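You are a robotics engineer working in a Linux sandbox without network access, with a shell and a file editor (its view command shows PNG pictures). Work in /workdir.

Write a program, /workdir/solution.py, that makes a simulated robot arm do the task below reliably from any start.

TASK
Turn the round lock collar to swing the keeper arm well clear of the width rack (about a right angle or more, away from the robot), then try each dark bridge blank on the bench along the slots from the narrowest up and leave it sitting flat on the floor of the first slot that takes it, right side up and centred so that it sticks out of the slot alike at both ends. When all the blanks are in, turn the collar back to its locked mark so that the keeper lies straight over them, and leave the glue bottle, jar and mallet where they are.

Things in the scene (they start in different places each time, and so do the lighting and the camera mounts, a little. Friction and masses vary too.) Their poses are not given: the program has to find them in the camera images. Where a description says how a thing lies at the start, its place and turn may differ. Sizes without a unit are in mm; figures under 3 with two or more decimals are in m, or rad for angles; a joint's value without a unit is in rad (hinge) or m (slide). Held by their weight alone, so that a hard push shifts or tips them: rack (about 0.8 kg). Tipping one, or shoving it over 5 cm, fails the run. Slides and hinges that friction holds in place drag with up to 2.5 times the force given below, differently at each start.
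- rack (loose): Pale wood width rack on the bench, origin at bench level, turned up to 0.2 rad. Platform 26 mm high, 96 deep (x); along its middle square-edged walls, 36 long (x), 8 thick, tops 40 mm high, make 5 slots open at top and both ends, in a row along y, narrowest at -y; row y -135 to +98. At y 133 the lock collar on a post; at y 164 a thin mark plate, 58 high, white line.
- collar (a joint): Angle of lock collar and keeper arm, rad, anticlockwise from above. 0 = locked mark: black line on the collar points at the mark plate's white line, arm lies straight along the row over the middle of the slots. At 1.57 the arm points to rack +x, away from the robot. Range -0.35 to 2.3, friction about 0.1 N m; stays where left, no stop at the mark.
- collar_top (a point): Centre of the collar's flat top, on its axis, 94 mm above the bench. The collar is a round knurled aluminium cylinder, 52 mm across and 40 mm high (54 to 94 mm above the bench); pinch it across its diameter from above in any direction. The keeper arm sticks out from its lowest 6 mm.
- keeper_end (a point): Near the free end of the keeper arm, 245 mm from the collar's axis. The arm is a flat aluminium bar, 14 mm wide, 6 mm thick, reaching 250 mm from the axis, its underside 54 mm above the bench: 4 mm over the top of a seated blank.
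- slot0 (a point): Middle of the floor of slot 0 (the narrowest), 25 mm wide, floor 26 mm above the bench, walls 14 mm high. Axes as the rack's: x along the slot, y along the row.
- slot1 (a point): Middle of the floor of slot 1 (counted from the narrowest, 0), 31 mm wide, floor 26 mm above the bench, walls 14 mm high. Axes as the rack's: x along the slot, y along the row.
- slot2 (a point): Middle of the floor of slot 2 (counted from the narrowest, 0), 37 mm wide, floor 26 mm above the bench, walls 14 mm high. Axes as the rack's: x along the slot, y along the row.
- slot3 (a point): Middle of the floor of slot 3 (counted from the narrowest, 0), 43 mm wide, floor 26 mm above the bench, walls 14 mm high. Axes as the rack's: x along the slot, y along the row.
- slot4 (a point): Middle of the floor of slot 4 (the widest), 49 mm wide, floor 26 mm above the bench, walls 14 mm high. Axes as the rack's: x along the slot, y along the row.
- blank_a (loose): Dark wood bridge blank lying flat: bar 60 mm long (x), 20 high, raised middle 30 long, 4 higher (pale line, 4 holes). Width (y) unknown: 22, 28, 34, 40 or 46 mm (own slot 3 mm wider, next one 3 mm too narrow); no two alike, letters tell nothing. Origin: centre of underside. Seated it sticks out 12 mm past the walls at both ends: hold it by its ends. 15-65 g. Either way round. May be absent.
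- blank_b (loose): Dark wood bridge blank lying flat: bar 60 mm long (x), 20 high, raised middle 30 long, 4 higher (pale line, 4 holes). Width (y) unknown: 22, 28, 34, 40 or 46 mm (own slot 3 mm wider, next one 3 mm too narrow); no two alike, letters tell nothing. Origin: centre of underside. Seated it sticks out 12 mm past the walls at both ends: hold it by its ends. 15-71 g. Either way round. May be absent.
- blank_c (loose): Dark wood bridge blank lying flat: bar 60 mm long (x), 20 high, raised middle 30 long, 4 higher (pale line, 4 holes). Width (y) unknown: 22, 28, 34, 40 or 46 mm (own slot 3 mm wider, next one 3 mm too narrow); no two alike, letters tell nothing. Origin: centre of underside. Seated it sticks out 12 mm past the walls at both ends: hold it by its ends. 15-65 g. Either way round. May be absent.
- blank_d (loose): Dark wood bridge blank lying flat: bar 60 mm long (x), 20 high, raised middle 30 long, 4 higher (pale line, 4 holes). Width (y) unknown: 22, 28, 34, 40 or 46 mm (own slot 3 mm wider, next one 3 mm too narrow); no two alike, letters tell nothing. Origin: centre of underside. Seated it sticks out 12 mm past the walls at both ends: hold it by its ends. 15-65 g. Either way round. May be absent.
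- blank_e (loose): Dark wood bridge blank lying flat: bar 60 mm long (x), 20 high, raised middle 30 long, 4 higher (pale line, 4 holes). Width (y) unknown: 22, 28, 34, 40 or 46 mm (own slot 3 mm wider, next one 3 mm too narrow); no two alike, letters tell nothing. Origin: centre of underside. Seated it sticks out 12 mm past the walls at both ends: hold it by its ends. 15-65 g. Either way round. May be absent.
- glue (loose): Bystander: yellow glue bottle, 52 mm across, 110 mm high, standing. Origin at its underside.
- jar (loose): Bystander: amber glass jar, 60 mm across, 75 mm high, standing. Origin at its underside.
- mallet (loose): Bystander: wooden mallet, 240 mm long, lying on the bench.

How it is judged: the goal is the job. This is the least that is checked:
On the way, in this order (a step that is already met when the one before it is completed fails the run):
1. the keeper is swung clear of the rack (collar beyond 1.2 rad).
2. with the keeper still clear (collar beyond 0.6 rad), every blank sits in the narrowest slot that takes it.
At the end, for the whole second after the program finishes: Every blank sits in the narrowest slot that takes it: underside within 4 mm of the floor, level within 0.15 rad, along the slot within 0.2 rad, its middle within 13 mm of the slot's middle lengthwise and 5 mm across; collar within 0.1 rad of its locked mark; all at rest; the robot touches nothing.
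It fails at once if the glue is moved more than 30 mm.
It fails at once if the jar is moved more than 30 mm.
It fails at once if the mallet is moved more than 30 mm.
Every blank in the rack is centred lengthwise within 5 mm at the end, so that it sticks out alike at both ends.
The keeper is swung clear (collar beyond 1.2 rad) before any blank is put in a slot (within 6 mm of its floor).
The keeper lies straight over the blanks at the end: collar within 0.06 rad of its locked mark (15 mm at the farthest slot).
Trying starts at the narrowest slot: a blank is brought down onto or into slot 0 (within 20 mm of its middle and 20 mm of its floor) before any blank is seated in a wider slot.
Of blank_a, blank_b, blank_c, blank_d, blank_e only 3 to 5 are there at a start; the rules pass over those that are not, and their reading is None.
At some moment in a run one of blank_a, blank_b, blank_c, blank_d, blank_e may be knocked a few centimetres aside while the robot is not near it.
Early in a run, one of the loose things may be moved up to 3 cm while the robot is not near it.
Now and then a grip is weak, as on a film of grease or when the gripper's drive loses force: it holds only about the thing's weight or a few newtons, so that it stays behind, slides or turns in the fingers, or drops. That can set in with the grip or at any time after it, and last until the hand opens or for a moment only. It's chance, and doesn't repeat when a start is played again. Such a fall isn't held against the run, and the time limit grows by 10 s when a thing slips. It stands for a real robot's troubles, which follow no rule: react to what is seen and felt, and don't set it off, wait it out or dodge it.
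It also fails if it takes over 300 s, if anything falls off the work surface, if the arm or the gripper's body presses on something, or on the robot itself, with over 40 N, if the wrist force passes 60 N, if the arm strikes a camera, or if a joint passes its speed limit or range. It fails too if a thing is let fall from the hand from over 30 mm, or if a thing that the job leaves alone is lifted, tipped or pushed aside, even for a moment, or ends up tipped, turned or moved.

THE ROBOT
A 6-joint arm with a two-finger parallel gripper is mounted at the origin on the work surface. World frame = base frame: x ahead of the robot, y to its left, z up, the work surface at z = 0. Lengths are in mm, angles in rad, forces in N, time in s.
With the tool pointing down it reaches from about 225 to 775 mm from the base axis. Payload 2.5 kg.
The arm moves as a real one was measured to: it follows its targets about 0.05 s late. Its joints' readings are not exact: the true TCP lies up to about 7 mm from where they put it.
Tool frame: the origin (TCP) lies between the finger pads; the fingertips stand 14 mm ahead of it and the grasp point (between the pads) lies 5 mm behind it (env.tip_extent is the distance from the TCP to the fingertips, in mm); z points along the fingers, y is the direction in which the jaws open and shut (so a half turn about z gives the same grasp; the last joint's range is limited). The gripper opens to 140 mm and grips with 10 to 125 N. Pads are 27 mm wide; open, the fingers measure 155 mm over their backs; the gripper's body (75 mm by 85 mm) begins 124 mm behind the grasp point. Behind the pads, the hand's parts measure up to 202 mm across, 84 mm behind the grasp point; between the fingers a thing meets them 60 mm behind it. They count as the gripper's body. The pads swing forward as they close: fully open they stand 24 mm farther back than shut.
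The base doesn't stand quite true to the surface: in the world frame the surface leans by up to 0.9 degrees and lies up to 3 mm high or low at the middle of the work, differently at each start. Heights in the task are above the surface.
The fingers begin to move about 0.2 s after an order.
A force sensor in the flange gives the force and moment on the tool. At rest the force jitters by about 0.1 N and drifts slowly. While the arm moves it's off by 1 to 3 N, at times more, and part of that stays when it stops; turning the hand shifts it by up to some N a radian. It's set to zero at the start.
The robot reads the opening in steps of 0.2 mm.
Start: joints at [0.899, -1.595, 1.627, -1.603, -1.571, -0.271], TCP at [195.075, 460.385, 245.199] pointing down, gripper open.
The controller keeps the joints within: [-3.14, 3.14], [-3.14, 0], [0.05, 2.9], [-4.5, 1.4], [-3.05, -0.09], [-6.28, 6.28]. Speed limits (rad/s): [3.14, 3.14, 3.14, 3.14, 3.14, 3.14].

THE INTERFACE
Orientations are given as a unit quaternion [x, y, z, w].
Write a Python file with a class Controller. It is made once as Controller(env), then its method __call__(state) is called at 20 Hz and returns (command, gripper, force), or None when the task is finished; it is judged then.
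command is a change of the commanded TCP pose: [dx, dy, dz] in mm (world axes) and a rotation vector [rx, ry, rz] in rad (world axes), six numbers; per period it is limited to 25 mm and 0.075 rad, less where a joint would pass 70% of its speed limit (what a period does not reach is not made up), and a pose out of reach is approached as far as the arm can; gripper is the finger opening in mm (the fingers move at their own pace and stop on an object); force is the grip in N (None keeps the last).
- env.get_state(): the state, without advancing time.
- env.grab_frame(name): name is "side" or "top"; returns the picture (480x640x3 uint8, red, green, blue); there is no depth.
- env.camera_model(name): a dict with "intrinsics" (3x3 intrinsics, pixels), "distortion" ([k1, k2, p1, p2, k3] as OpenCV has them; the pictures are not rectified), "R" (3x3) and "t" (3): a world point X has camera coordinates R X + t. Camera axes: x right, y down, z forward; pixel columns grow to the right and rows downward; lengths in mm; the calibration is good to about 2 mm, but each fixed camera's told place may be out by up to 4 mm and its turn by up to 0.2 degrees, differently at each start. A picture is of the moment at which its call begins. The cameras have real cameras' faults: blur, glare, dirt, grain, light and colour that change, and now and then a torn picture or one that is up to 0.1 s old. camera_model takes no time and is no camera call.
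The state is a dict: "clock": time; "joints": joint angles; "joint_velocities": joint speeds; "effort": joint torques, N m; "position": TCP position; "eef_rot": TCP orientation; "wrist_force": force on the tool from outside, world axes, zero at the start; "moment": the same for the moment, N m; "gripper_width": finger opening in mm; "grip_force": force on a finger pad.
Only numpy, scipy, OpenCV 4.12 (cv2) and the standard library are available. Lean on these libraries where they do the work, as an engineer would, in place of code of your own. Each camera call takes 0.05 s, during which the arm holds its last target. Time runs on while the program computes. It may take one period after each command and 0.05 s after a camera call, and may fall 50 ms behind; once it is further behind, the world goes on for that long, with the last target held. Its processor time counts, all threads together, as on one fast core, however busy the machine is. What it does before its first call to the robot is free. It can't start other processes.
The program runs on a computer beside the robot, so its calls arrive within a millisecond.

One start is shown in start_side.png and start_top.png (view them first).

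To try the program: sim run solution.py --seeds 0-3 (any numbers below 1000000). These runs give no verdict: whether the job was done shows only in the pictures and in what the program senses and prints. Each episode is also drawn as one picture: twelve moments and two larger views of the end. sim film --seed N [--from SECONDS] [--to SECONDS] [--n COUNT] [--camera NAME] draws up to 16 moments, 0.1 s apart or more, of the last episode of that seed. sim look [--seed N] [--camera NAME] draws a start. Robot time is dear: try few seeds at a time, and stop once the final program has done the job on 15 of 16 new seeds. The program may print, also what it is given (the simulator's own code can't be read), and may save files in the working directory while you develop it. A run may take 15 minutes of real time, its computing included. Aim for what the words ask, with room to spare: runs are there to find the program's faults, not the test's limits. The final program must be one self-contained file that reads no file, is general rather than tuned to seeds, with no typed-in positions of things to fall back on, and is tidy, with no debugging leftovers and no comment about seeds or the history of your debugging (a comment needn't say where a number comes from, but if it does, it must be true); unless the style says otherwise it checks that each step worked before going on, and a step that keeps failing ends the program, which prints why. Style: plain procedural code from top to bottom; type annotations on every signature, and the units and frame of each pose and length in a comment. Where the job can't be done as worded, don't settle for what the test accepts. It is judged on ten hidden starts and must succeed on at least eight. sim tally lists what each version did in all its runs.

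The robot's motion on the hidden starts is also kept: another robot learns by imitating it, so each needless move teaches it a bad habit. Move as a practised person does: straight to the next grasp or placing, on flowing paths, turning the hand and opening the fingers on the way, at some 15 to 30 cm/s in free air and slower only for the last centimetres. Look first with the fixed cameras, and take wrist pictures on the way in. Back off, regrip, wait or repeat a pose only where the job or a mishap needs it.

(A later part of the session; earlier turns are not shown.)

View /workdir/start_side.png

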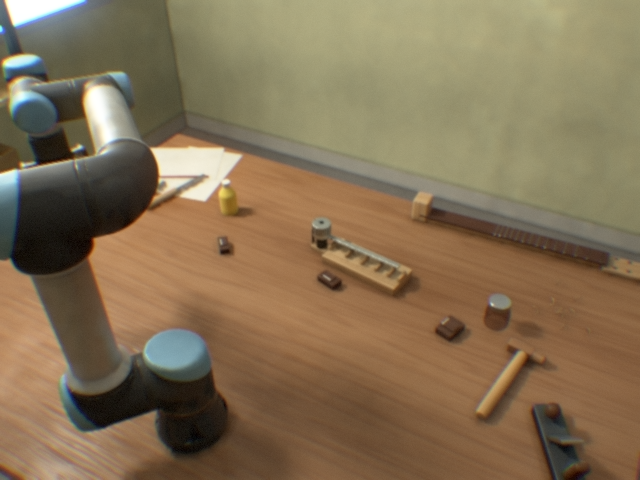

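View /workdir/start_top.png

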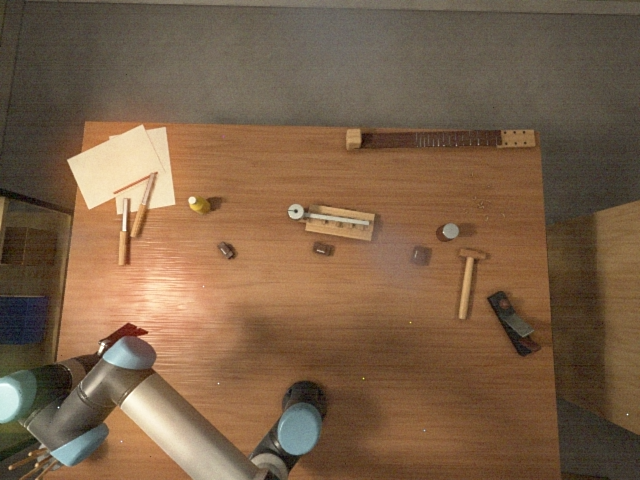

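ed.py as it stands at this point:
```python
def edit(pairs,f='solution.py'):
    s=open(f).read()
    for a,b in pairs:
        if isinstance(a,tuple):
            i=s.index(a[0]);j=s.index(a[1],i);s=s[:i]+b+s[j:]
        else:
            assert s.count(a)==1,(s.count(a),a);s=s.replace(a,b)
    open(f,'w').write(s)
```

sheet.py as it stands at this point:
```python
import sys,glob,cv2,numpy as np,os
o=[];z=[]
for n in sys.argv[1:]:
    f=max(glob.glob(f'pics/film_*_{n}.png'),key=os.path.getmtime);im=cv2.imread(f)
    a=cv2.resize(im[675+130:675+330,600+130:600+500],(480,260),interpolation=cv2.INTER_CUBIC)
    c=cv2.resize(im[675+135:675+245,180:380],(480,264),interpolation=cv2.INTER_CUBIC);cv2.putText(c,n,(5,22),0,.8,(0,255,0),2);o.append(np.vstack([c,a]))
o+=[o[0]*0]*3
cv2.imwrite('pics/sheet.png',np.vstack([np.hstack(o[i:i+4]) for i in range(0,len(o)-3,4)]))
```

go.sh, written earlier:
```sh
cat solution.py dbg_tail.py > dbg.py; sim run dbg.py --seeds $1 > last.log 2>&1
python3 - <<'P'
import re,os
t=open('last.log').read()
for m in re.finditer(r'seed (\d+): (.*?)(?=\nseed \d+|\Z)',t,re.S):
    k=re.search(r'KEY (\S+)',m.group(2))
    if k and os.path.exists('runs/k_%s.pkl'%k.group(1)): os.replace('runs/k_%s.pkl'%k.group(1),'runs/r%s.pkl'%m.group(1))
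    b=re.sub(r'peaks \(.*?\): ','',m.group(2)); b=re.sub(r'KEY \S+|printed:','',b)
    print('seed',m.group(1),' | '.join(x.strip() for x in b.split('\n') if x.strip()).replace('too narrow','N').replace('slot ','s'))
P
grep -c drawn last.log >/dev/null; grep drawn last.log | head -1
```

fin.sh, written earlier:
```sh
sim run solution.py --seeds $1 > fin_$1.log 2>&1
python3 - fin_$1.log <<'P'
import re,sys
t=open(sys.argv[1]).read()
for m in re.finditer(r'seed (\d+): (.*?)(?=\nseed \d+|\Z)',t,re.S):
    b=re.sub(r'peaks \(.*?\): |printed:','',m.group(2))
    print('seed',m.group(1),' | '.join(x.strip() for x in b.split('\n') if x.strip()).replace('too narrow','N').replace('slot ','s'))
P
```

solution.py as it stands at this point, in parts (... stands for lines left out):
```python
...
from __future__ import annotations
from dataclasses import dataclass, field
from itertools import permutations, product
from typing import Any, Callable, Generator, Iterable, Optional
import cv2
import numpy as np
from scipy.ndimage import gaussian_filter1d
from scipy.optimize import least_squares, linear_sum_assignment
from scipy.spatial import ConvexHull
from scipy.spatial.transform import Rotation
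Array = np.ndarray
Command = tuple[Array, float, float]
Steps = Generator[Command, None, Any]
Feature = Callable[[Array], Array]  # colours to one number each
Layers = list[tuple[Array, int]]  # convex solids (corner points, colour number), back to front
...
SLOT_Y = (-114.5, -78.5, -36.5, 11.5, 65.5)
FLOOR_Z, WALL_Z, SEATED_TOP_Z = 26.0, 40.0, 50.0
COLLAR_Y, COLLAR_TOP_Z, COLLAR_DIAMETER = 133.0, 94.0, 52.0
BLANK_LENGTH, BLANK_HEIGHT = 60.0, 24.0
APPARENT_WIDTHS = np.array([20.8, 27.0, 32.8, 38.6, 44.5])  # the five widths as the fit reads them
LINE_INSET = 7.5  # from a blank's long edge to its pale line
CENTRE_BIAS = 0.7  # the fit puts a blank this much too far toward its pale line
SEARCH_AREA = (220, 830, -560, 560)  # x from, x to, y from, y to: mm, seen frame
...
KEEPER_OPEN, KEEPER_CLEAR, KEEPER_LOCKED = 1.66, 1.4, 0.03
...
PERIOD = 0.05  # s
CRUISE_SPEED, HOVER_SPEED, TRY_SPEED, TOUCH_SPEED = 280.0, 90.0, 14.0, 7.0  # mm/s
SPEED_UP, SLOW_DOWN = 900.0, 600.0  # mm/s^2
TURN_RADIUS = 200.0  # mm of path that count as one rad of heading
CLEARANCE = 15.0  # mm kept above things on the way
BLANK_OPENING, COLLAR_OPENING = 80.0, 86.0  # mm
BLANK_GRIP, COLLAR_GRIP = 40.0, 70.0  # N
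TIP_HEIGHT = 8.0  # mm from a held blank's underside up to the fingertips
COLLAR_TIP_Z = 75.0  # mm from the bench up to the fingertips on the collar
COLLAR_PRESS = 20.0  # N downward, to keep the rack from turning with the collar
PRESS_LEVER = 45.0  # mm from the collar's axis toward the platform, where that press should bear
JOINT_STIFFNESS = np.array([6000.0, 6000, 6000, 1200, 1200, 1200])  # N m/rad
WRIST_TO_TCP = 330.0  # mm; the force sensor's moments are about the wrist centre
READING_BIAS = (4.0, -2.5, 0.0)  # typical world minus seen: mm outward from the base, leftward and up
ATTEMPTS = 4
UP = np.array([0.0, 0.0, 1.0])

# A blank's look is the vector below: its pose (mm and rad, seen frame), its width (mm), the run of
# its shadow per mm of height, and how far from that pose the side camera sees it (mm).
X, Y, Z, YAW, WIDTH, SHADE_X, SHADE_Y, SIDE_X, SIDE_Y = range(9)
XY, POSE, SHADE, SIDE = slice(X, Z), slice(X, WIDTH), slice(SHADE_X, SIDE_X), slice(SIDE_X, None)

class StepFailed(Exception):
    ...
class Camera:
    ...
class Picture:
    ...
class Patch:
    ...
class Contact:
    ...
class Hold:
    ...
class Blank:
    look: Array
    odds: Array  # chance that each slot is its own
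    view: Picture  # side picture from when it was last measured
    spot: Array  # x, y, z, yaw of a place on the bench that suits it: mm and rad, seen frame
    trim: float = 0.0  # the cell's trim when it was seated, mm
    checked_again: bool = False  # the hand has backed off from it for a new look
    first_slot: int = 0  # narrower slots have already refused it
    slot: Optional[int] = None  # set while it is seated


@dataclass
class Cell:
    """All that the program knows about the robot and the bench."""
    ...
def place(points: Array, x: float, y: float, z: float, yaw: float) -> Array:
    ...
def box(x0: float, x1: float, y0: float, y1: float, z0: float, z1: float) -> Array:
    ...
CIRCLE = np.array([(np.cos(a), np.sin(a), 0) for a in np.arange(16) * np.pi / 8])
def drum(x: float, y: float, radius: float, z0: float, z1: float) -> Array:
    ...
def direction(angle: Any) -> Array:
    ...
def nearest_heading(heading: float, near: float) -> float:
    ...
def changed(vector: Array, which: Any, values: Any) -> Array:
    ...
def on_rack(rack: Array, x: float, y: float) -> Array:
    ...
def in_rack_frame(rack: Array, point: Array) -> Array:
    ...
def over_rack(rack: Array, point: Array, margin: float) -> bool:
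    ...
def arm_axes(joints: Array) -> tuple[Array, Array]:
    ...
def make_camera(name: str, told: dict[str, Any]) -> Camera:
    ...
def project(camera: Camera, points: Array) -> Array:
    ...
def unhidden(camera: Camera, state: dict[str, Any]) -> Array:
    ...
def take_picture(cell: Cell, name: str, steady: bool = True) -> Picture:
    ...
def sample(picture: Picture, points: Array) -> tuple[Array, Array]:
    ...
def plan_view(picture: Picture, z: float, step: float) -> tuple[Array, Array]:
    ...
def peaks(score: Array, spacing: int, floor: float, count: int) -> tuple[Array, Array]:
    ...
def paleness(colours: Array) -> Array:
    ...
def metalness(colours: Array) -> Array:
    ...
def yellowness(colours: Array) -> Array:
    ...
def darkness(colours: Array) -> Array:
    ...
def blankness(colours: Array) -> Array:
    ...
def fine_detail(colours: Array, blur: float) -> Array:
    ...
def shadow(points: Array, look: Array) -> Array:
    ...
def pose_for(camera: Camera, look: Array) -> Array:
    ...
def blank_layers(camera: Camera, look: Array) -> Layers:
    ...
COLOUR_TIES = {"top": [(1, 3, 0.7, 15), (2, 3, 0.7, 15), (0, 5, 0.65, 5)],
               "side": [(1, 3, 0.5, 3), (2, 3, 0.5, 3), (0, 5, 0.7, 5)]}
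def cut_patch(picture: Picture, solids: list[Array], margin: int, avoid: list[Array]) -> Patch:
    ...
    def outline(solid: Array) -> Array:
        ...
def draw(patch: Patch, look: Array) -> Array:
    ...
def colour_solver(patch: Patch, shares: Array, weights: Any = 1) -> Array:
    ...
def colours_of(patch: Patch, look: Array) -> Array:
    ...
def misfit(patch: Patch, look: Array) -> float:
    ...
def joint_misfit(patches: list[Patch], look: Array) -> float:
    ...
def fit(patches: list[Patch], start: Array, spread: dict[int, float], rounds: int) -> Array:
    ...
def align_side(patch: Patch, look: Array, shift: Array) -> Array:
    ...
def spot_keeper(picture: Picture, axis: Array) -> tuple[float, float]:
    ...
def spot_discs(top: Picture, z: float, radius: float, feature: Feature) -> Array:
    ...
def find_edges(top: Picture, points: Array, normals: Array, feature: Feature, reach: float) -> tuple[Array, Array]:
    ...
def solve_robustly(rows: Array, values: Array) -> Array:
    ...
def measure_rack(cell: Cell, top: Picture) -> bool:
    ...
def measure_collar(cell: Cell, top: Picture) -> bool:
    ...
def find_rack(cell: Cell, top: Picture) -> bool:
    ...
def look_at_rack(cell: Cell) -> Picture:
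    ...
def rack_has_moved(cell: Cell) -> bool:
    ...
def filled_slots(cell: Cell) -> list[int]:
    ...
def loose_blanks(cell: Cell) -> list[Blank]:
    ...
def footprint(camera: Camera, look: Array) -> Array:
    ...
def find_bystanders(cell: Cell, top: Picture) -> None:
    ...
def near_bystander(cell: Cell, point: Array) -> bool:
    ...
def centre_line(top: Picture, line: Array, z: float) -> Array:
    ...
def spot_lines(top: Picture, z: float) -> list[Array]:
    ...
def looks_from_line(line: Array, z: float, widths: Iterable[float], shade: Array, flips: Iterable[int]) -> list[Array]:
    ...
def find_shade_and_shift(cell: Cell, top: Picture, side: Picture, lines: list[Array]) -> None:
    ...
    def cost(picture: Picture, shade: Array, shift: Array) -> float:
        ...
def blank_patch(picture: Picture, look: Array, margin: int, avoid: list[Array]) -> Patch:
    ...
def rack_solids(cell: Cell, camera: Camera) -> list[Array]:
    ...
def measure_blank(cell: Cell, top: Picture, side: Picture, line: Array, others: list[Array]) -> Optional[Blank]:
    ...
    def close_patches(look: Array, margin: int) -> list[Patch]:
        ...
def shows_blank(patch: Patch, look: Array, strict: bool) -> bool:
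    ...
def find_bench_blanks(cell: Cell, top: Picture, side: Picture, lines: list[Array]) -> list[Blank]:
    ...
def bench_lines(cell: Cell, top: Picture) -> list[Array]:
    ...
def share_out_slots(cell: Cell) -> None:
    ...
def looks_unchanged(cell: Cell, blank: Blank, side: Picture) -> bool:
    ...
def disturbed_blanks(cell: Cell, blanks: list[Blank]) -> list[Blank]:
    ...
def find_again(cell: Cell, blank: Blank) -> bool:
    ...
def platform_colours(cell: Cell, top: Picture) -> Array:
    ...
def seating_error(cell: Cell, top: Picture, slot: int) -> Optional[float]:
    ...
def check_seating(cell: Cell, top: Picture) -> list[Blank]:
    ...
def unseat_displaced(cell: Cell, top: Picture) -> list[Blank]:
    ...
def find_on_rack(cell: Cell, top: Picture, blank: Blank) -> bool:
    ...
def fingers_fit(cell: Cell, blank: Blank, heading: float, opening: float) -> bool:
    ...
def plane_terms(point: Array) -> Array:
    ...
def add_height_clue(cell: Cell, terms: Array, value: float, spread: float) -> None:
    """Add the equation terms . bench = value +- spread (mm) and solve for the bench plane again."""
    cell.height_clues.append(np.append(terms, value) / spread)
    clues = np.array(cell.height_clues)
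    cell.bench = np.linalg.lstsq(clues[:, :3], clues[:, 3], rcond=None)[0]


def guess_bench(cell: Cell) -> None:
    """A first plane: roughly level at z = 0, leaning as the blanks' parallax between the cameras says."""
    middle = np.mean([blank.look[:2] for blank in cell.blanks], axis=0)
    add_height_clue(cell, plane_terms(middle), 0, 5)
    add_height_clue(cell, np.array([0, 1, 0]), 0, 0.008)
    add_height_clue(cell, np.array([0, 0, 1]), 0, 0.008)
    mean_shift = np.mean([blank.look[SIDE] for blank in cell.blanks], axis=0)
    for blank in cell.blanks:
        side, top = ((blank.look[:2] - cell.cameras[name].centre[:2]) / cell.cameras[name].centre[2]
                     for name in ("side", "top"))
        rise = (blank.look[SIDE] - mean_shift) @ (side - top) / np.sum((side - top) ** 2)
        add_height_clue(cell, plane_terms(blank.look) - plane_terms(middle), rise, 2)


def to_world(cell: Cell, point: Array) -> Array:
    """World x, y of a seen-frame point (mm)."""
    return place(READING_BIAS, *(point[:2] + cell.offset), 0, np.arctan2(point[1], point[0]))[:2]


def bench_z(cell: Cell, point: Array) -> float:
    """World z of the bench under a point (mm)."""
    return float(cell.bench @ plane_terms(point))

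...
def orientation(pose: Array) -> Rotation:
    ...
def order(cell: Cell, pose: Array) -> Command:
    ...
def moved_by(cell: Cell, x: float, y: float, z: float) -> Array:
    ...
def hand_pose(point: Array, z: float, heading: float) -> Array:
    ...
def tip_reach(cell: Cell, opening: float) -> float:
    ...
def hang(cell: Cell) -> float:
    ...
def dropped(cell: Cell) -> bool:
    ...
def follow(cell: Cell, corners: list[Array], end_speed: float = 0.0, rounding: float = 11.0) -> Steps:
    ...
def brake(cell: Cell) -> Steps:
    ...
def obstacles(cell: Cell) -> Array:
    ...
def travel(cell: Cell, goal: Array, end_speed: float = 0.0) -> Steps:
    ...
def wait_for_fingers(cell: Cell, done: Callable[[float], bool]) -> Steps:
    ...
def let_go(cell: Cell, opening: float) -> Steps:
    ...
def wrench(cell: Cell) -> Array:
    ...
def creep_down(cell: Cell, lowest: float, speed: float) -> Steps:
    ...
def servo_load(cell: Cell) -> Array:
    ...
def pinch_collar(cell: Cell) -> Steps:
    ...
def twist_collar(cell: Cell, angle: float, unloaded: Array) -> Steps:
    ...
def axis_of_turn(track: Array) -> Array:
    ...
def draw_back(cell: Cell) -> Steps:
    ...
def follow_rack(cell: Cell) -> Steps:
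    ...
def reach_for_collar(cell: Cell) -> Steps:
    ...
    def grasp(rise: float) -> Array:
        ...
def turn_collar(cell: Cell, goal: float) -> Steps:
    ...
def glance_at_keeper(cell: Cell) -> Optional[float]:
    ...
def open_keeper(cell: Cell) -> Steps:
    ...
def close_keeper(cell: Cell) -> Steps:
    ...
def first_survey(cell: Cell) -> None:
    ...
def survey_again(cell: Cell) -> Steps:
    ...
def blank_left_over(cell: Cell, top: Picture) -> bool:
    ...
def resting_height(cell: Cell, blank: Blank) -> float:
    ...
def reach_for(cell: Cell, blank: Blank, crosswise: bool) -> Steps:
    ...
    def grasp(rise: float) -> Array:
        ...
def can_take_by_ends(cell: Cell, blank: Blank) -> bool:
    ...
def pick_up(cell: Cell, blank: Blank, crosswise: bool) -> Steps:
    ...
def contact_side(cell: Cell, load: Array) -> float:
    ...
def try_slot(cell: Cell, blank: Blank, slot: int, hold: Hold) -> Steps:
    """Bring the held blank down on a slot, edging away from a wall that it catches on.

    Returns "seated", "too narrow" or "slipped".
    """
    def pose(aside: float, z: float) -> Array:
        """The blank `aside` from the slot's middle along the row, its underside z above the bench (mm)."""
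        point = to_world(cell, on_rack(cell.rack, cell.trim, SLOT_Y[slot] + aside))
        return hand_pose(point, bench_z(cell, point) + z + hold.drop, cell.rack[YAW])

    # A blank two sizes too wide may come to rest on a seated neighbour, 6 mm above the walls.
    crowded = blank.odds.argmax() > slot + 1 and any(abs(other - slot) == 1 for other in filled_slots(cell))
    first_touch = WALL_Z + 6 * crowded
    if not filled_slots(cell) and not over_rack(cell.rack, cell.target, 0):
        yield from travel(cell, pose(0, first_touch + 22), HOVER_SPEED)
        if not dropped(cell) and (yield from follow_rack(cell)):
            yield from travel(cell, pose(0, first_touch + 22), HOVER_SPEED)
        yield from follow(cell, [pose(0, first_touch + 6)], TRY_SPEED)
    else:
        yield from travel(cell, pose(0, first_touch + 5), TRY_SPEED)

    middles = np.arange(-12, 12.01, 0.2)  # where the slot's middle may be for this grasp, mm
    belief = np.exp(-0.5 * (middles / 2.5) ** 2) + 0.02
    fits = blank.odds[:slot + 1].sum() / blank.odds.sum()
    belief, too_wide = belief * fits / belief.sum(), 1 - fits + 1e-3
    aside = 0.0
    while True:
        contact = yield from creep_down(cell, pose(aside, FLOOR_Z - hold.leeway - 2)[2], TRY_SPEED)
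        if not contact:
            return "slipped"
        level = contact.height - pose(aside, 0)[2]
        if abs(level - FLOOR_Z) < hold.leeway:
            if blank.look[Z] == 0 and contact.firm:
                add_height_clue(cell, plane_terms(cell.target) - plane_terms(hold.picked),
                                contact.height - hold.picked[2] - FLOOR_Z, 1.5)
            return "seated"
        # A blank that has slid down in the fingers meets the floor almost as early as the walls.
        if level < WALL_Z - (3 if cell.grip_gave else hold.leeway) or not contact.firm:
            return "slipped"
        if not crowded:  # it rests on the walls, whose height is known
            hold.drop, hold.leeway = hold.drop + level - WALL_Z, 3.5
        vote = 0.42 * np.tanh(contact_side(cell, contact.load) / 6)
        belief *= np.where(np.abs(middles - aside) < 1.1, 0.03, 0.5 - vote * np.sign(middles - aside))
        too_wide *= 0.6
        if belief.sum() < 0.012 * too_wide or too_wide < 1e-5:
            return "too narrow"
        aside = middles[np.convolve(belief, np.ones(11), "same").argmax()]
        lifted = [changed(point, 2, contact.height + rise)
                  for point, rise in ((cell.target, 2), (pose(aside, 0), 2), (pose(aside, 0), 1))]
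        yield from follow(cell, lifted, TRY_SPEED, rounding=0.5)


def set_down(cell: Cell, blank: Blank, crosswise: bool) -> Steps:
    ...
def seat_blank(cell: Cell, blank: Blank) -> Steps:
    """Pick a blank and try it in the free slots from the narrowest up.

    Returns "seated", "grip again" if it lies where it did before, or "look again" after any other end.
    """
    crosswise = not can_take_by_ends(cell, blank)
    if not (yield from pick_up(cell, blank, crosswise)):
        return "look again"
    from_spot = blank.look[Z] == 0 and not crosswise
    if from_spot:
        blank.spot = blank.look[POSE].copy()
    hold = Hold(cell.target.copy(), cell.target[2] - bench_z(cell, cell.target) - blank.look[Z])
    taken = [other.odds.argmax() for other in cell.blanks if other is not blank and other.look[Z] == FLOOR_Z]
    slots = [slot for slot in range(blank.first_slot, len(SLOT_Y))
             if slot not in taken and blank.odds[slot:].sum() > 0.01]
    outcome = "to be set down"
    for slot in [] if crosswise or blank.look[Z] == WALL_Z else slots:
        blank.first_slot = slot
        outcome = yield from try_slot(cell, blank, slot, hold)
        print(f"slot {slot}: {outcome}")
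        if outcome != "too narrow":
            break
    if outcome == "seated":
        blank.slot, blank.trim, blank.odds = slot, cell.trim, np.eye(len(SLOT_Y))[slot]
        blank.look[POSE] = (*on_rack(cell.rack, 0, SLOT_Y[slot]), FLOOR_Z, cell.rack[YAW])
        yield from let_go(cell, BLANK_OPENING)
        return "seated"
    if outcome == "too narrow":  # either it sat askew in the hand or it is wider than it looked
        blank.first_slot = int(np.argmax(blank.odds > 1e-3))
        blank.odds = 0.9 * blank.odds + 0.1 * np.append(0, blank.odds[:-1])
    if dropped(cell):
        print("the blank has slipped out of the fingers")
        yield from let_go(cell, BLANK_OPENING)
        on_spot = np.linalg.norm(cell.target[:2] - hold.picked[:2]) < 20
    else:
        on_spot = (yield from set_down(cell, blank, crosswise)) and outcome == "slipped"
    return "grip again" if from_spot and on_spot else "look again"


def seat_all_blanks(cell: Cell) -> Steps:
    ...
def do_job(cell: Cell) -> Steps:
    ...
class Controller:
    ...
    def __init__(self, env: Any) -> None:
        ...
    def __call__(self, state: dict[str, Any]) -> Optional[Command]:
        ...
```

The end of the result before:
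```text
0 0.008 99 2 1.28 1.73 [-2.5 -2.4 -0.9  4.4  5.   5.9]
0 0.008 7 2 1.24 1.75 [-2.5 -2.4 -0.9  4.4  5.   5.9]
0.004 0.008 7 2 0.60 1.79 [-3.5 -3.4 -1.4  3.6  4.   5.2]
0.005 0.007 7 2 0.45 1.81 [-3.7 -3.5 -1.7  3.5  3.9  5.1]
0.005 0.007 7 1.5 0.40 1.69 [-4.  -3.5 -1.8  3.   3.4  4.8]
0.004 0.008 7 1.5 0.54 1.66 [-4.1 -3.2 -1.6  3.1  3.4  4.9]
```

```bash
cd /workdir && cp solution.py old/sol_batch3.py && cat > e.py <<'E'
from ed import edit
edit([
(('def guess_bench(', 'def to_world('), '''def guess_bench(cell: Cell) -> None:
    """A first plane: near z = 0, leaning as the blanks' parallax between the cameras says."""
    clues = []
    for blank in cell.blanks:
        side, top = ((blank.look[XY] - cell.cameras[name].centre[:2]) / cell.cameras[name].centre[2]
                     for name in ("side", "top"))
        rise = (blank.look[SIDE] - cell.side_shift) @ (side - top) / np.sum((side - top) ** 2)
        if abs(rise) < 7:  # mm; more than that is a fit spoilt by glare
            clues.append(np.append(plane_terms(blank.look), rise))
    add_height_clue(cell, np.mean([plane_terms(blank.look) for blank in cell.blanks], axis=0), 0, 5)
    add_height_clue(cell, np.array([0, 1, 0]), READING_SLOPE, 0.008)
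    add_height_clue(cell, np.array([0, 0, 1]), 0, 0.008)
    for clue in clues:
        *terms, rise = clue - np.mean(clues, axis=0)
        add_height_clue(cell, np.array(terms), rise, 1.5)


'''),
('ATTEMPTS = 4\n','READING_SLOPE = 0.004  # typical rise of the bench per mm of x in the world frame\nATTEMPTS = 4\n'),
('''    aside = 0.0
    while True:
        contact = yield from creep_down(cell, pose(aside, FLOOR_Z - hold.leeway - 2)[2], TRY_SPEED)
        if not contact:
            return "slipped"
        level = contact.height - pose(aside, 0)[2]
''','''    aside = 0.0
    while True:
        contact = yield from creep_down(cell, pose(aside, FLOOR_Z - 2 * hold.leeway)[2], TRY_SPEED)
        if not contact:
            return "slipped"
        level = contact.height - pose(aside, 0)[2]
        unclear = min(abs(level - FLOOR_Z), abs(level - WALL_Z)) > 4.5 and hold.leeway > 4.5
        if unclear and contact.firm and not (cell.grip_gave or crowded or slot + 1 in filled_slots(cell)):
            # By its height that was neither the floor nor the walls: a tap on a wall tells which.
            yield from follow(cell, [pose(0, level + 17), pose(7, level + 17)], TRY_SPEED, rounding=0.5)
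            wall = yield from creep_down(cell, contact.height - 3, TRY_SPEED)
            if not (wall and wall.firm):
                return "slipped"
            hold.drop, hold.leeway = hold.drop + wall.height - pose(7, WALL_Z)[2], 3.5
            yield from follow(cell, [pose(7, WALL_Z + 2), pose(0, WALL_Z + 2)], rounding=0.5)
            continue
'''),
])
E
python3 e.py && sed 's/^READING_SLOPE = 0.004/READING_SLOPE = -0.05/' solution.py > t1.py && cat dbg_tail.py >> t1.py && sim run t1.py --seeds 25 | tail -20; bash go.sh 25
```

```text
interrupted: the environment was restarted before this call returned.
```

Call bash:
```json
{"restart": true}
```

```bash
cd /workdir; diff old/sol_batch3.py solution.py; python3 -m py_compile solution.py && echo ok; ls -la --time-style=full-iso solution.py t1.py last.log fin_* old; pgrep -af "sim run"; nproc; timeout 30 sim tally | tail -40
```

```text
58a59
> READING_SLOPE = 0.004  # typical rise of the bench per mm of x in the world frame
900,905c901,902
<     """A first plane: roughly level at z = 0, leaning as the blanks' parallax between the cameras says."""
<     middle = np.mean([blank.look[:2] for blank in cell.blanks], axis=0)
<     add_height_clue(cell, plane_terms(middle), 0, 5)
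<     add_height_clue(cell, np.array([0, 1, 0]), 0, 0.008)
<     add_height_clue(cell, np.array([0, 0, 1]), 0, 0.008)
<     mean_shift = np.mean([blank.look[SIDE] for blank in cell.blanks], axis=0)
---
>     """A first plane: near z = 0, leaning as the blanks' parallax between the cameras says."""
>     clues = []
907c904
<         side, top = ((blank.look[:2] - cell.cameras[name].centre[:2]) / cell.cameras[name].centre[2]
---
>         side, top = ((blank.look[XY] - cell.cameras[name].centre[:2]) / cell.cameras[name].centre[2]
909,910c906,914
<         rise = (blank.look[SIDE] - mean_shift) @ (side - top) / np.sum((side - top) ** 2)
<         add_height_clue(cell, plane_terms(blank.look) - plane_terms(middle), rise, 2)
---
>         rise = (blank.look[SIDE] - cell.side_shift) @ (side - top) / np.sum((side - top) ** 2)
>         if abs(rise) < 7:  # mm; more than that is a fit spoilt by glare
>             clues.append(np.append(plane_terms(blank.look), rise))
>     add_height_clue(cell, np.mean([plane_terms(blank.look) for blank in cell.blanks], axis=0), 0, 5)
>     add_height_clue(cell, np.array([0, 1, 0]), READING_SLOPE, 0.008)
>     add_height_clue(cell, np.array([0, 0, 1]), 0, 0.008)
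>     for clue in clues:
>         *terms, rise = clue - np.mean(clues, axis=0)
>         add_height_clue(cell, np.array(terms), rise, 1.5)
1384c1388
<         contact = yield from creep_down(cell, pose(aside, FLOOR_Z - hold.leeway - 2)[2], TRY_SPEED)
---
>         contact = yield from creep_down(cell, pose(aside, FLOOR_Z - 2 * hold.leeway)[2], TRY_SPEED)
1387a1392,1401
>         unclear = min(abs(level - FLOOR_Z), abs(level - WALL_Z)) > 4.5 and hold.leeway > 4.5
>         if unclear and contact.firm and not (cell.grip_gave or crowded or slot + 1 in filled_slots(cell)):
>             # By its height that was neither the floor nor the walls: a tap on a wall tells which.
>             yield from follow(cell, [pose(0, level + 17), pose(7, level + 17)], TRY_SPEED, rounding=0.5)
>             wall = yield from creep_down(cell, contact.height - 3, TRY_SPEED)
>             if not (wall and wall.firm):
>                 return "slipped"
>             hold.drop, hold.leeway = hold.drop + wall.height - pose(7, WALL_Z)[2], 3.5
>             yield from follow(cell, [pose(7, WALL_Z + 2), pose(0, WALL_Z + 2)], rounding=0.5)
>             continue
ok
-rw-r--r-- 1 agent agent  3878 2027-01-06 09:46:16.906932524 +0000 fin_100-107.log
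-rw-r--r-- 1 agent agent   972 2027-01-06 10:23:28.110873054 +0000 fin_105,112.log
-rw-r--r-- 1 agent agent  3914 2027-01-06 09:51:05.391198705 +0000 fin_108-115.log
-rw-r--r-- 1 agent agent  3862 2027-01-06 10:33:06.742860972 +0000 fin_200-207.log
-rw-r--r-- 1 agent agent  3354 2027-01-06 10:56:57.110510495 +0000 last.log
-rw-r--r-- 1 agent agent 79317 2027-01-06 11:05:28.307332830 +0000 solution.py
-rw-r--r-- 1 agent agent 82302 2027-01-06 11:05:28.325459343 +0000 t1.py

old:
total 136972
drwxr-xr-x 2 agent agent     4096 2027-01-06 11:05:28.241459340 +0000 .
drwxr-xr-x 7 agent agent     4096 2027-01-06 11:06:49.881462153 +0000 ..
-rw-r--r-- 1 agent agent 14711387 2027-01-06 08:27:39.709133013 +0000 r10.pkl
-rw-r--r-- 1 agent agent 18814527 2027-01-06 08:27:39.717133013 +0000 r11.pkl
-rw-r--r-- 1 agent agent 19689986 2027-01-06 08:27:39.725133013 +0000 r12.pkl
-rw-r--r-- 1 agent agent 12823842 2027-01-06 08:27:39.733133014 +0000 r13.pkl
-rw-r--r-- 1 agent agent 12844736 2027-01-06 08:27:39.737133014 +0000 r14.pkl
-rw-r--r-- 1 agent agent 12777906 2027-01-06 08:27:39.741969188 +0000 r15.pkl
-rw-r--r-- 1 agent agent 21754161 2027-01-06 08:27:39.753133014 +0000 r5.pkl
-rw-r--r-- 1 agent agent 26350223 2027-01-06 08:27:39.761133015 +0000 r7.pkl
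-rw-r--r-- 1 agent agent    77378 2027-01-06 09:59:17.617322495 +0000 sol_batch1.py
-rw-r--r-- 1 agent agent    78657 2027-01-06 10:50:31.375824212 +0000 sol_batch2.py
-rw-r--r-- 1 agent agent    78371 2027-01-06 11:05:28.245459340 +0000 sol_batch3.py
-rw-r--r-- 1 agent agent    73136 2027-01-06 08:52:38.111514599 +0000 sol_before_cast.py
-rw-r--r-- 1 agent agent    70930 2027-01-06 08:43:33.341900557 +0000 sol_before_corr.py
-rw-r--r-- 1 agent agent    75848 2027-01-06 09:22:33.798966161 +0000 sol_before_flip.py
4
versions 1-11: 48 runs
version 12, dbg.py: 8 runs, on seeds 5,7,10-15; peak wrist force 23 N, highest fall 2 mm, largest shift of a thing to be left alone 0 mm
version 13, dbg.py: 12 runs, on seeds 7,11-12,16-24; peak wrist force 43 N, highest fall 0 mm, largest shift of a thing to be left alone 0 mm
version 14, dbg.py: 8 runs, on seeds 17-18,21,23-27; peak wrist force 73 N, highest fall 0 mm, largest shift of a thing to be left alone 0 mm
version 15, dbg.py: 9 runs, on seeds 27-35; peak wrist force 60 N, highest fall 0 mm, largest shift of a thing to be left alone 301 mm
version 16, dbg.py: 11 runs, on seeds 32,35-44; peak wrist force 22 N, highest fall 0 mm, largest shift of a thing to be left alone 0 mm
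version 17, dbg.py: 11 runs, on seeds 20,36,39,45-52; peak wrist force 22 N, highest fall 0 mm, largest shift of a thing to be left alone 0 mm
version 18, dbg.py: 8 runs, on seeds 48-50,53-57; peak wrist force 25 N, highest fall 0 mm, largest shift of a thing to be left alone 0 mm
version 19, solution.py: 16 runs, on seeds 100-115; peak wrist force 24 N, highest fall 0 mm, largest shift of a thing to be left alone 0 mm
version 20, dbg.py: 3 runs, on seeds 105-106,112; peak wrist force 22 N, highest fall 0 mm, largest shift of a thing to be left alone 0 mm
version 21, solution.py: 10 runs, on seeds 105,112,200-207; peak wrist force 22 N, highest fall 0 mm, largest shift of a thing to be left alone 0 mm
version 22, dbg.py: 6 runs, on seeds 18,22,25,49,109,203; peak wrist force 26 N, highest fall 0 mm, largest shift of a thing to be left alone 0 mm
version 23, t1.py: 1 runs, on seeds 25; peak wrist force 21 N, highest fall 0 mm, largest shift of a thing to be left alone 0 mm
The program as it stands hasn't run.
```

```bash
cd /workdir; timeout 360 bash fin.sh 25,300-306; timeout 20 python3 sheet.py 25 300 301 302 303 304 305 306; cp pics/sheet.png pics/sheetA.png; awk 'length>120' solution.py | wc -l; grep -n -i "seed\|debug\|open(" solution.py
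```

```text
0
Traceback (most recent call last):
  File "/workdir/sheet.py", line 4, in <module>
    f=max(glob.glob(f'pics/film_*_{n}.png'),key=os.path.getmtime);im=cv2.imread(f)
ValueError: max() iterable argument is empty
```

```bash
cd /workdir; pgrep -af "sim" ; cat fin_25,300-306.log | cut -c1-250; ls -lt --time-style=full-iso pics | head -12; timeout 20 sim tally | tail -3
```

```text
seed 25: ran (41.42 s, 0.77 s of it while the program computed)
  peaks (forces smoothed over 0.04 s; joint_speed as a share of its limit): {'wrist_N': 21.59, 'joint_speed': 0.39}
  printed:
    3 blanks on the bench
    a blank has been moved
    slot 0: seated
    slot 1: too narrow
    slot 2: seated
    slot 1: too narrow
    slot 3: too narrow
    slot 4: seated
    done: slots [0, 2, 4] filled, collar at -0.004 rad
seed 300: ran (49.42 s, 0.87 s of it while the program computed)
  peaks (forces smoothed over 0.04 s; joint_speed as a share of its limit): {'wrist_N': 21.0, 'joint_speed': 0.45}
  printed:
    5 blanks on the bench
    a blank has been moved
    slot 0: seated
    slot 1: seated
    slot 2: seated
    slot 3: seated
    slot 4: seated
    done: slots [0, 1, 2, 3, 4] filled, collar at -0.006 rad
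seed 301: ran (51.65 s, 1.0 s of it while the program computed)
  peaks (forces smoothed over 0.04 s; joint_speed as a share of its limit): {'wrist_N': 21.49, 'joint_speed': 0.4}
  printed:
    5 blanks on the bench
    slot 0: seated
    a blank has been moved
    slot 1: seated
    slot 2: seated
    slot 3: seated
    slot 4: seated
    done: slots [0, 1, 2, 3, 4] filled, collar at 0.001 rad
seed 302: ran (93.42 s, 5.72 s of it while the program computed)
  peaks (forces smoothed over 0.04 s; joint_speed as a share of its limit): {'wrist_N': 23.5, 'joint_speed': 0.38}
  printed:
    5 blanks on the bench
    drawing back for a new look
    slot 0: seated
    slot 1: seated
    slot 2: too narrow
    drawing back for a new look
    slot 2: slipped
    drawing back for a new look
    slot 2: too narrow
    drawing back for a new look
    slot 2: too narrow
    drawing back for a new look
    slot 2: too narrow
    stopped: a blank could not be seated
seed 303: ran (49.51 s, 0.71 s of it while the program computed)
  peaks (forces smoothed over 0.04 s; joint_speed as a share of its limit): {'wrist_N': 22.54, 'joint_speed': 0.4}
  printed:
    5 blanks on the bench
    slot 0: seated
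    slot 1: seated
    slot 2: seated
    slot 3: seated
    slot 4: seated
    done: slots [0, 1, 2, 3, 4] filled, collar at -0.000 rad
seed 304: ran (49.13 s, 1.18 s of it while the program computed)
  peaks (forces smoothed over 0.04 s; joint_speed as a share of its limit): {'wrist_N': 20.62, 'joint_speed': 0.41}
  printed:
    5 blanks on the bench
    a blank has been moved
    slot 0: seated
    slot 1: seated
    slot 2: seated
    slot 3: seated
    slot 4: seated
    done: slots [0, 1, 2, 3, 4] filled, collar at -0.002 rad
total 244400
-rw-r--r-- 1 agent agent 2921807 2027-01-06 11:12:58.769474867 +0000 sheetA.png
-rw-r--r-- 1 agent agent 1677095 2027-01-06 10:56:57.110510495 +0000 film_150_203.png
-rw-r--r-- 1 agent agent 1789725 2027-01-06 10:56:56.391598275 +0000 film_150_109.png
-rw-r--r-- 1 agent agent 1695354 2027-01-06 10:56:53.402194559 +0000 film_150_49.png
-rw-r--r-- 1 agent agent 1691991 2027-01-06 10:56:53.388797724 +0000 film_150_25.png
-rw-r--r-- 1 agent agent 1678854 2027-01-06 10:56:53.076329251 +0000 film_150_22.png
-rw-r--r-- 1 agent agent 1702118 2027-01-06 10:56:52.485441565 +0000 film_150_18.png
-rw-r--r-- 1 agent agent 1268181 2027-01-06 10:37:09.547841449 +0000 part_2_207.png
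-rw-r--r-- 1 agent agent 2921807 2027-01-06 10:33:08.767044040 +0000 sheet2.png
-rw-r--r-- 1 agent agent 2921807 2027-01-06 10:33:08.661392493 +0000 sheet.png
-rw-r--r-- 1 agent agent 1675762 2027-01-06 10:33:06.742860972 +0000 film_144_207.png
version 22, dbg.py: 6 runs, on seeds 18,22,25,49,109,203; peak wrist force 26 N, highest fall 0 mm, largest shift of a thing to be left alone 0 mm
version 23, t1.py: 1 runs, on seeds 25; peak wrist force 21 N, highest fall 0 mm, largest shift of a thing to be left alone 0 mm
version 24, solution.py as it stands: 8 runs, on seeds 25,300-306; peak wrist force 24 N, highest fall 0 mm, largest shift of a thing to be left alone 0 mm
```

```bash
cd /workdir && timeout 45 sim film --seed 302 --from 20 --to 93 --n 9 --camera top; ls -t pics | head -3; cp "pics/$(ls -t pics | head -1)" pics/f302.png
```

View /workdir/pics/f302.png

```text
picture: /workdir/pics/part_3_302.png
part_3_302.png
sheetA.png
film_150_203.png
```

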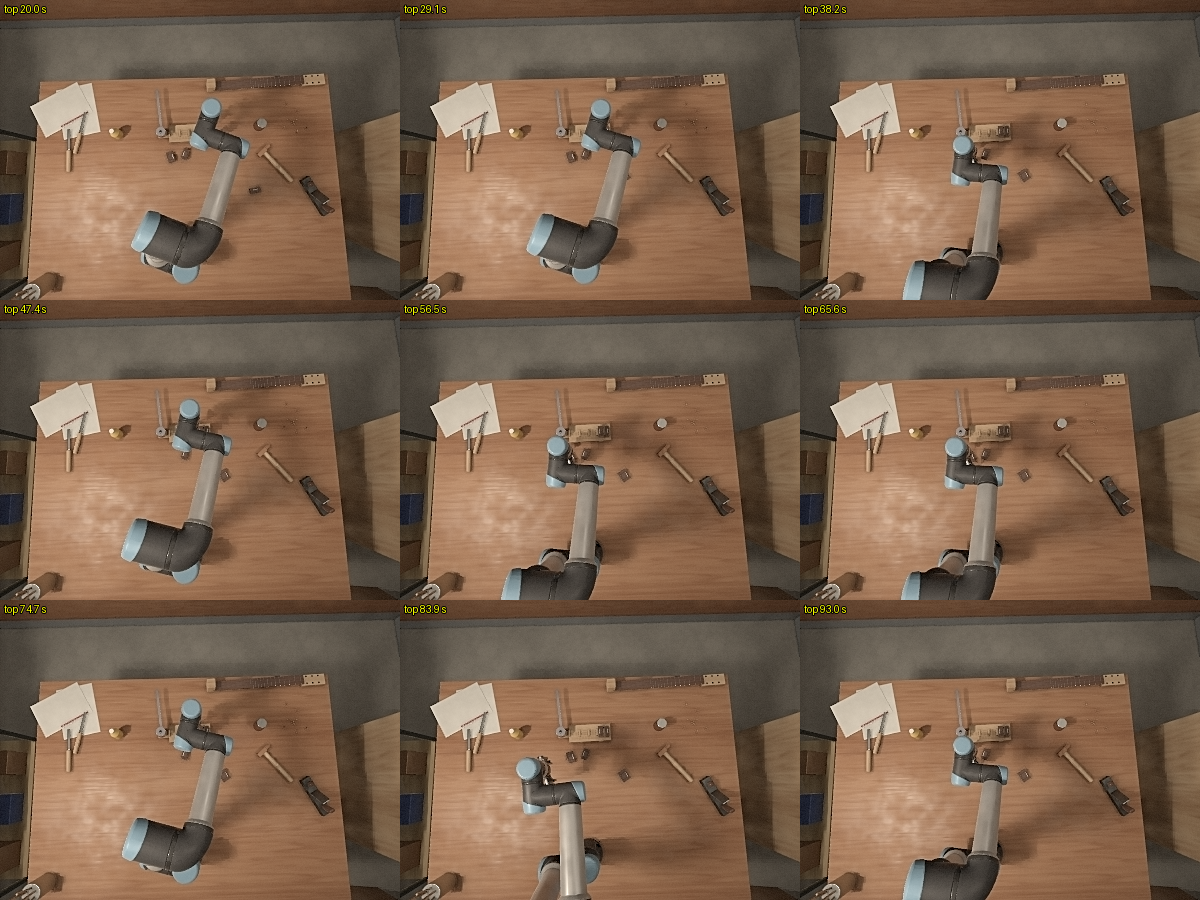

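```bash
cd /workdir && cp solution.py old/sol_v24.py && cat > e.py <<'E'
from ed import edit
edit([
('    first_slot: int = 0  # narrower','    refused: bool = False  # every slot that its width suggested has once been too narrow\n    first_slot: int = 0  # narrower'),
('if slot not in taken and blank.odds[slot:].sum() > 0.01]','if slot not in taken and (blank.refused or blank.odds[slot:].sum() > 0.01)]'),
('        blank.first_slot = int(np.argmax(blank.odds > 1e-3))\n','        blank.refused, blank.first_slot = True, int(np.argmax(blank.odds > 1e-3))\n'),
])
E
python3 e.py && python3 -m py_compile solution.py
for s in 25 300 301 303 304; do timeout 8 sim film --seed $s --from 53 --n 1 --camera top 2>&1 | tail -1; done
timeout 290 sim run solution.py --seeds 302,305-307 > last4.log 2>&1; cut -c1-160 last4.log
```

```text
picture: /workdir/pics/part_4_25.png
picture: /workdir/pics/part_5_300.png
picture: /workdir/pics/part_6_301.png
picture: /workdir/pics/part_7_303.png
picture: /workdir/pics/part_8_304.png
```

```bash
cd /workdir && for s in 302 305 306 307; do timeout 6 sim film --seed $s --from 200 --n 1 --camera top 2>&1 | tail -1; done; timeout 8 sim tally | tail -2; python3 - <<'E'
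import cv2,glob,os,numpy as np
fs=sorted(glob.glob('pics/part_*.png'),key=os.path.getmtime)
fs=fs[[i for i,f in enumerate(fs) if f.endswith('part_4_25.png')][0]:]
T=[]
for f in fs:
    im=cv2.imread(f);h,w=im.shape[:2];print(f,im.shape)
    t=cv2.resize(im[int(.24*h):int(.72*h),int(.28*w):int(.76*w)],(520,390),interpolation=cv2.INTER_CUBIC)
    t[:28,:160]=cv2.resize(im[:int(.05*h),:int(.22*w)],(160,28))
    cv2.putText(t,f.split('_')[-1][:-4],(440,24),0,.8,(0,255,255),2);T.append(t)
while len(T)%3:T.append(T[0]*0)
cv2.imwrite('pics/ends.png',np.vstack([np.hstack(T[i:i+3]) for i in range(0,len(T),3)]))
E
```

View /workdir/pics/ends.png

```text
picture: /workdir/pics/part_9_302.png
picture: /workdir/pics/part_10_305.png
picture: /workdir/pics/part_11_306.png
picture: /workdir/pics/part_12_307.png
version 24, solution.py: 8 runs, on seeds 25,300-306; peak wrist force 24 N, highest fall 0 mm, largest shift of a thing to be left alone 0 mm
version 25, solution.py as it stands: 4 runs, on seeds 302,305-307; peak wrist force 31 N, highest fall 0 mm, largest shift of a thing to be left alone 0 mm
pics/part_4_25.png (450, 1200, 3)
pics/part_5_300.png (450, 1200, 3)
pics/part_6_301.png (450, 1200, 3)
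pics/part_7_303.png (450, 1200, 3)
pics/part_8_304.png (450, 1200, 3)
pics/part_9_302.png (450, 1200, 3)
pics/part_10_305.png (450, 1200, 3)
pics/part_11_306.png (450, 1200, 3)
pics/part_12_307.png (450, 1200, 3)
```

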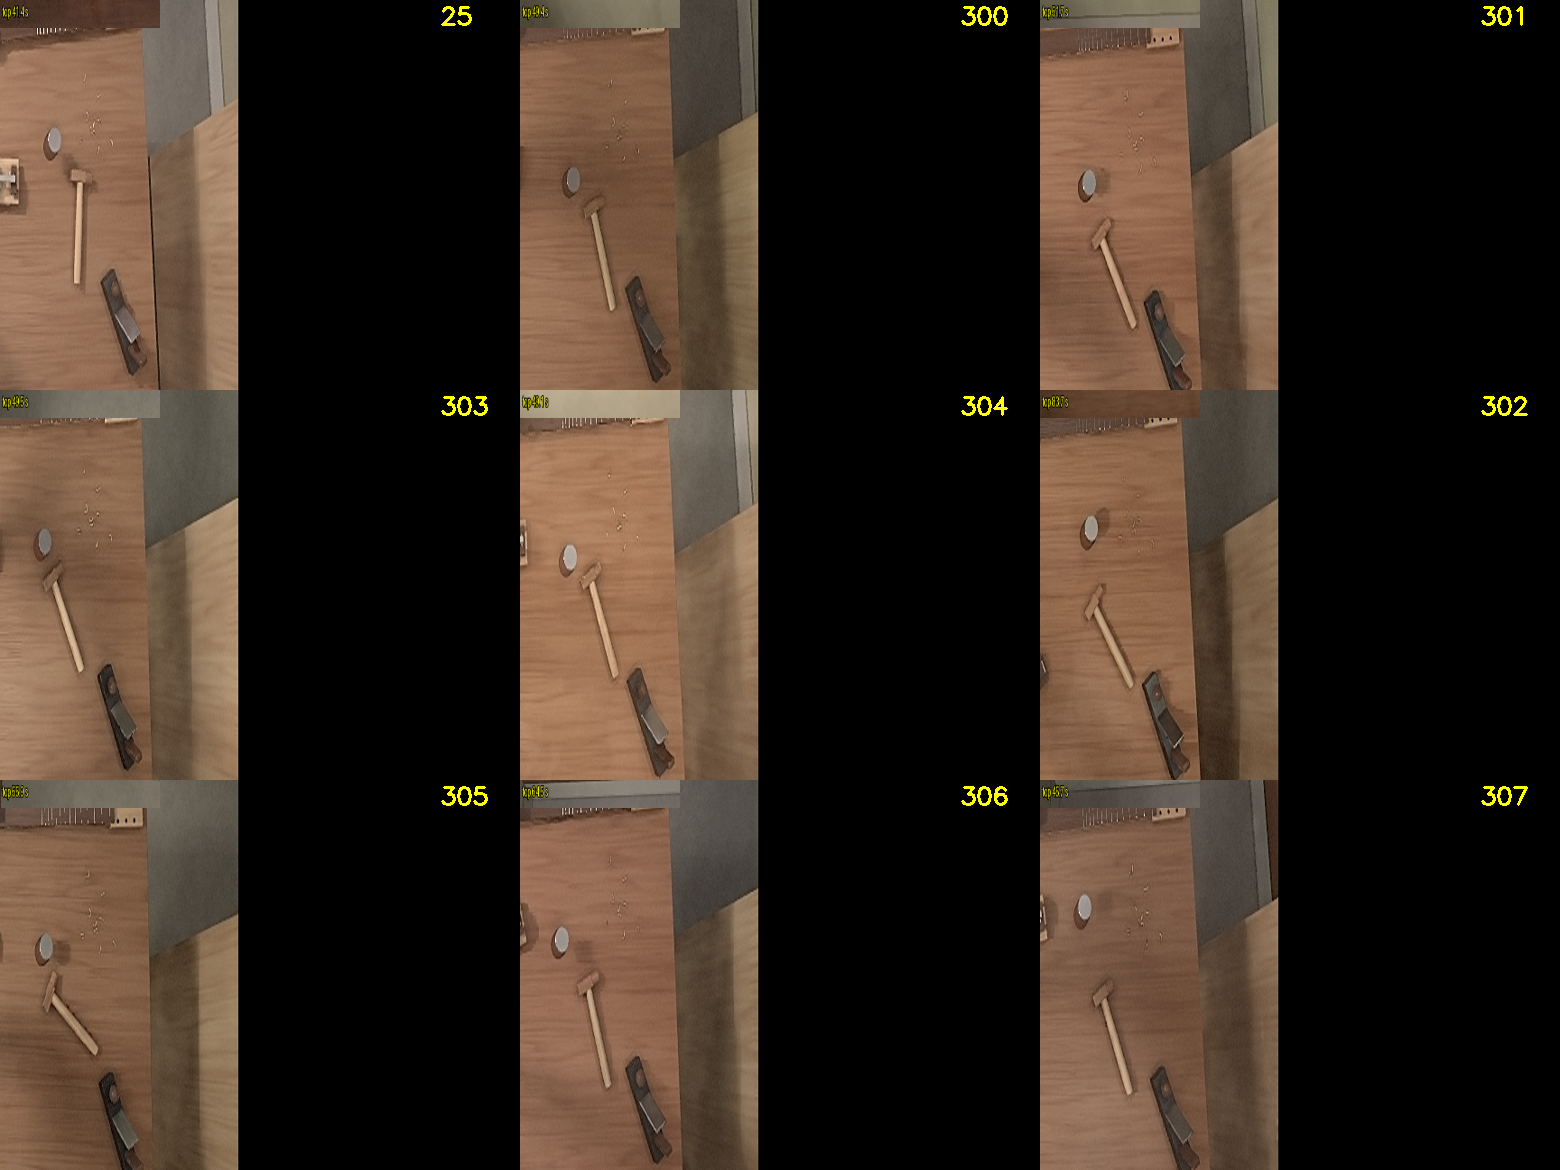

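```bash
cd /workdir && python3 - <<'E'
import cv2,glob,numpy as np
T=[]
for k in range(4,13):
    f=glob.glob(f'pics/part_{k}_*.png')[0];im=cv2.imread(f)
    t=cv2.resize(im[125:320,170:430],(520,390),interpolation=cv2.INTER_CUBIC)
    t[:28,:150]=cv2.resize(im[:14,:75],(150,28))
    cv2.putText(t,f.split('_')[-1][:-4],(440,24),0,.8,(0,255,255),2);T.append(t)
cv2.imwrite('pics/ends.png',np.vstack([np.hstack(T[i:i+3]) for i in range(0,9,3)]))
E
cut -c1-160 last4.log; awk 'length>120' solution.py | wc -l
```

View /workdir/pics/ends.png

```text
0
```

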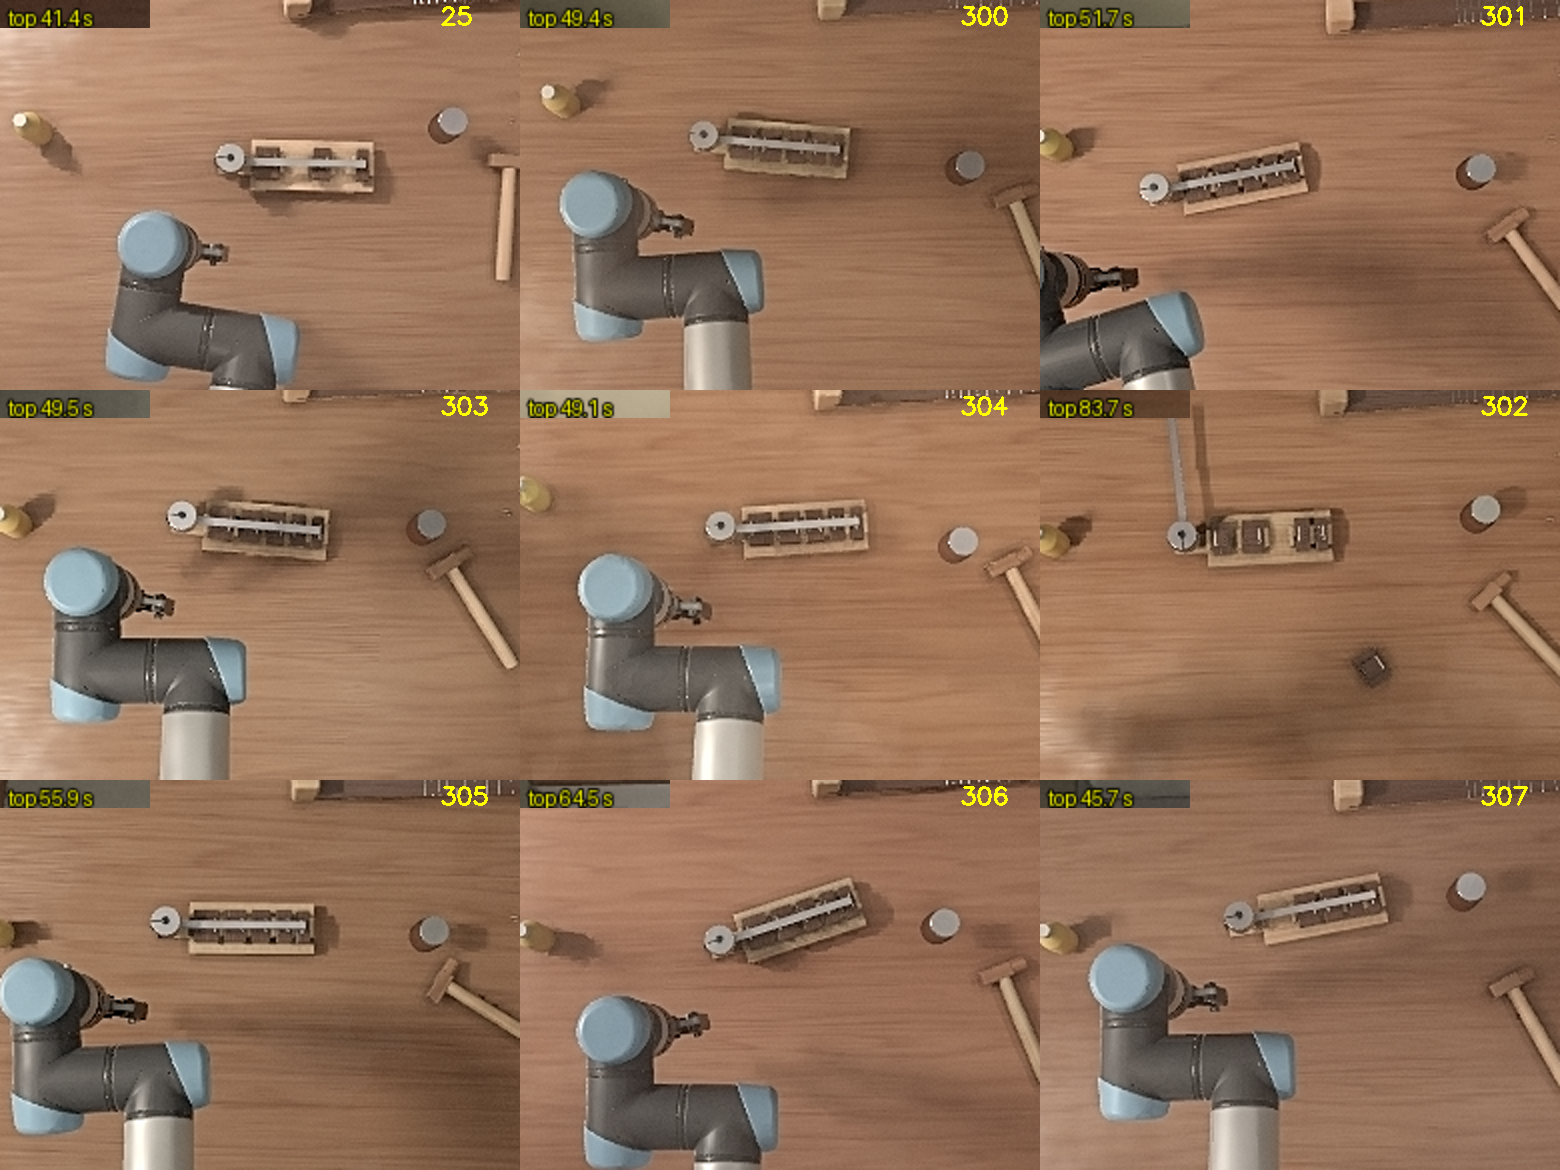

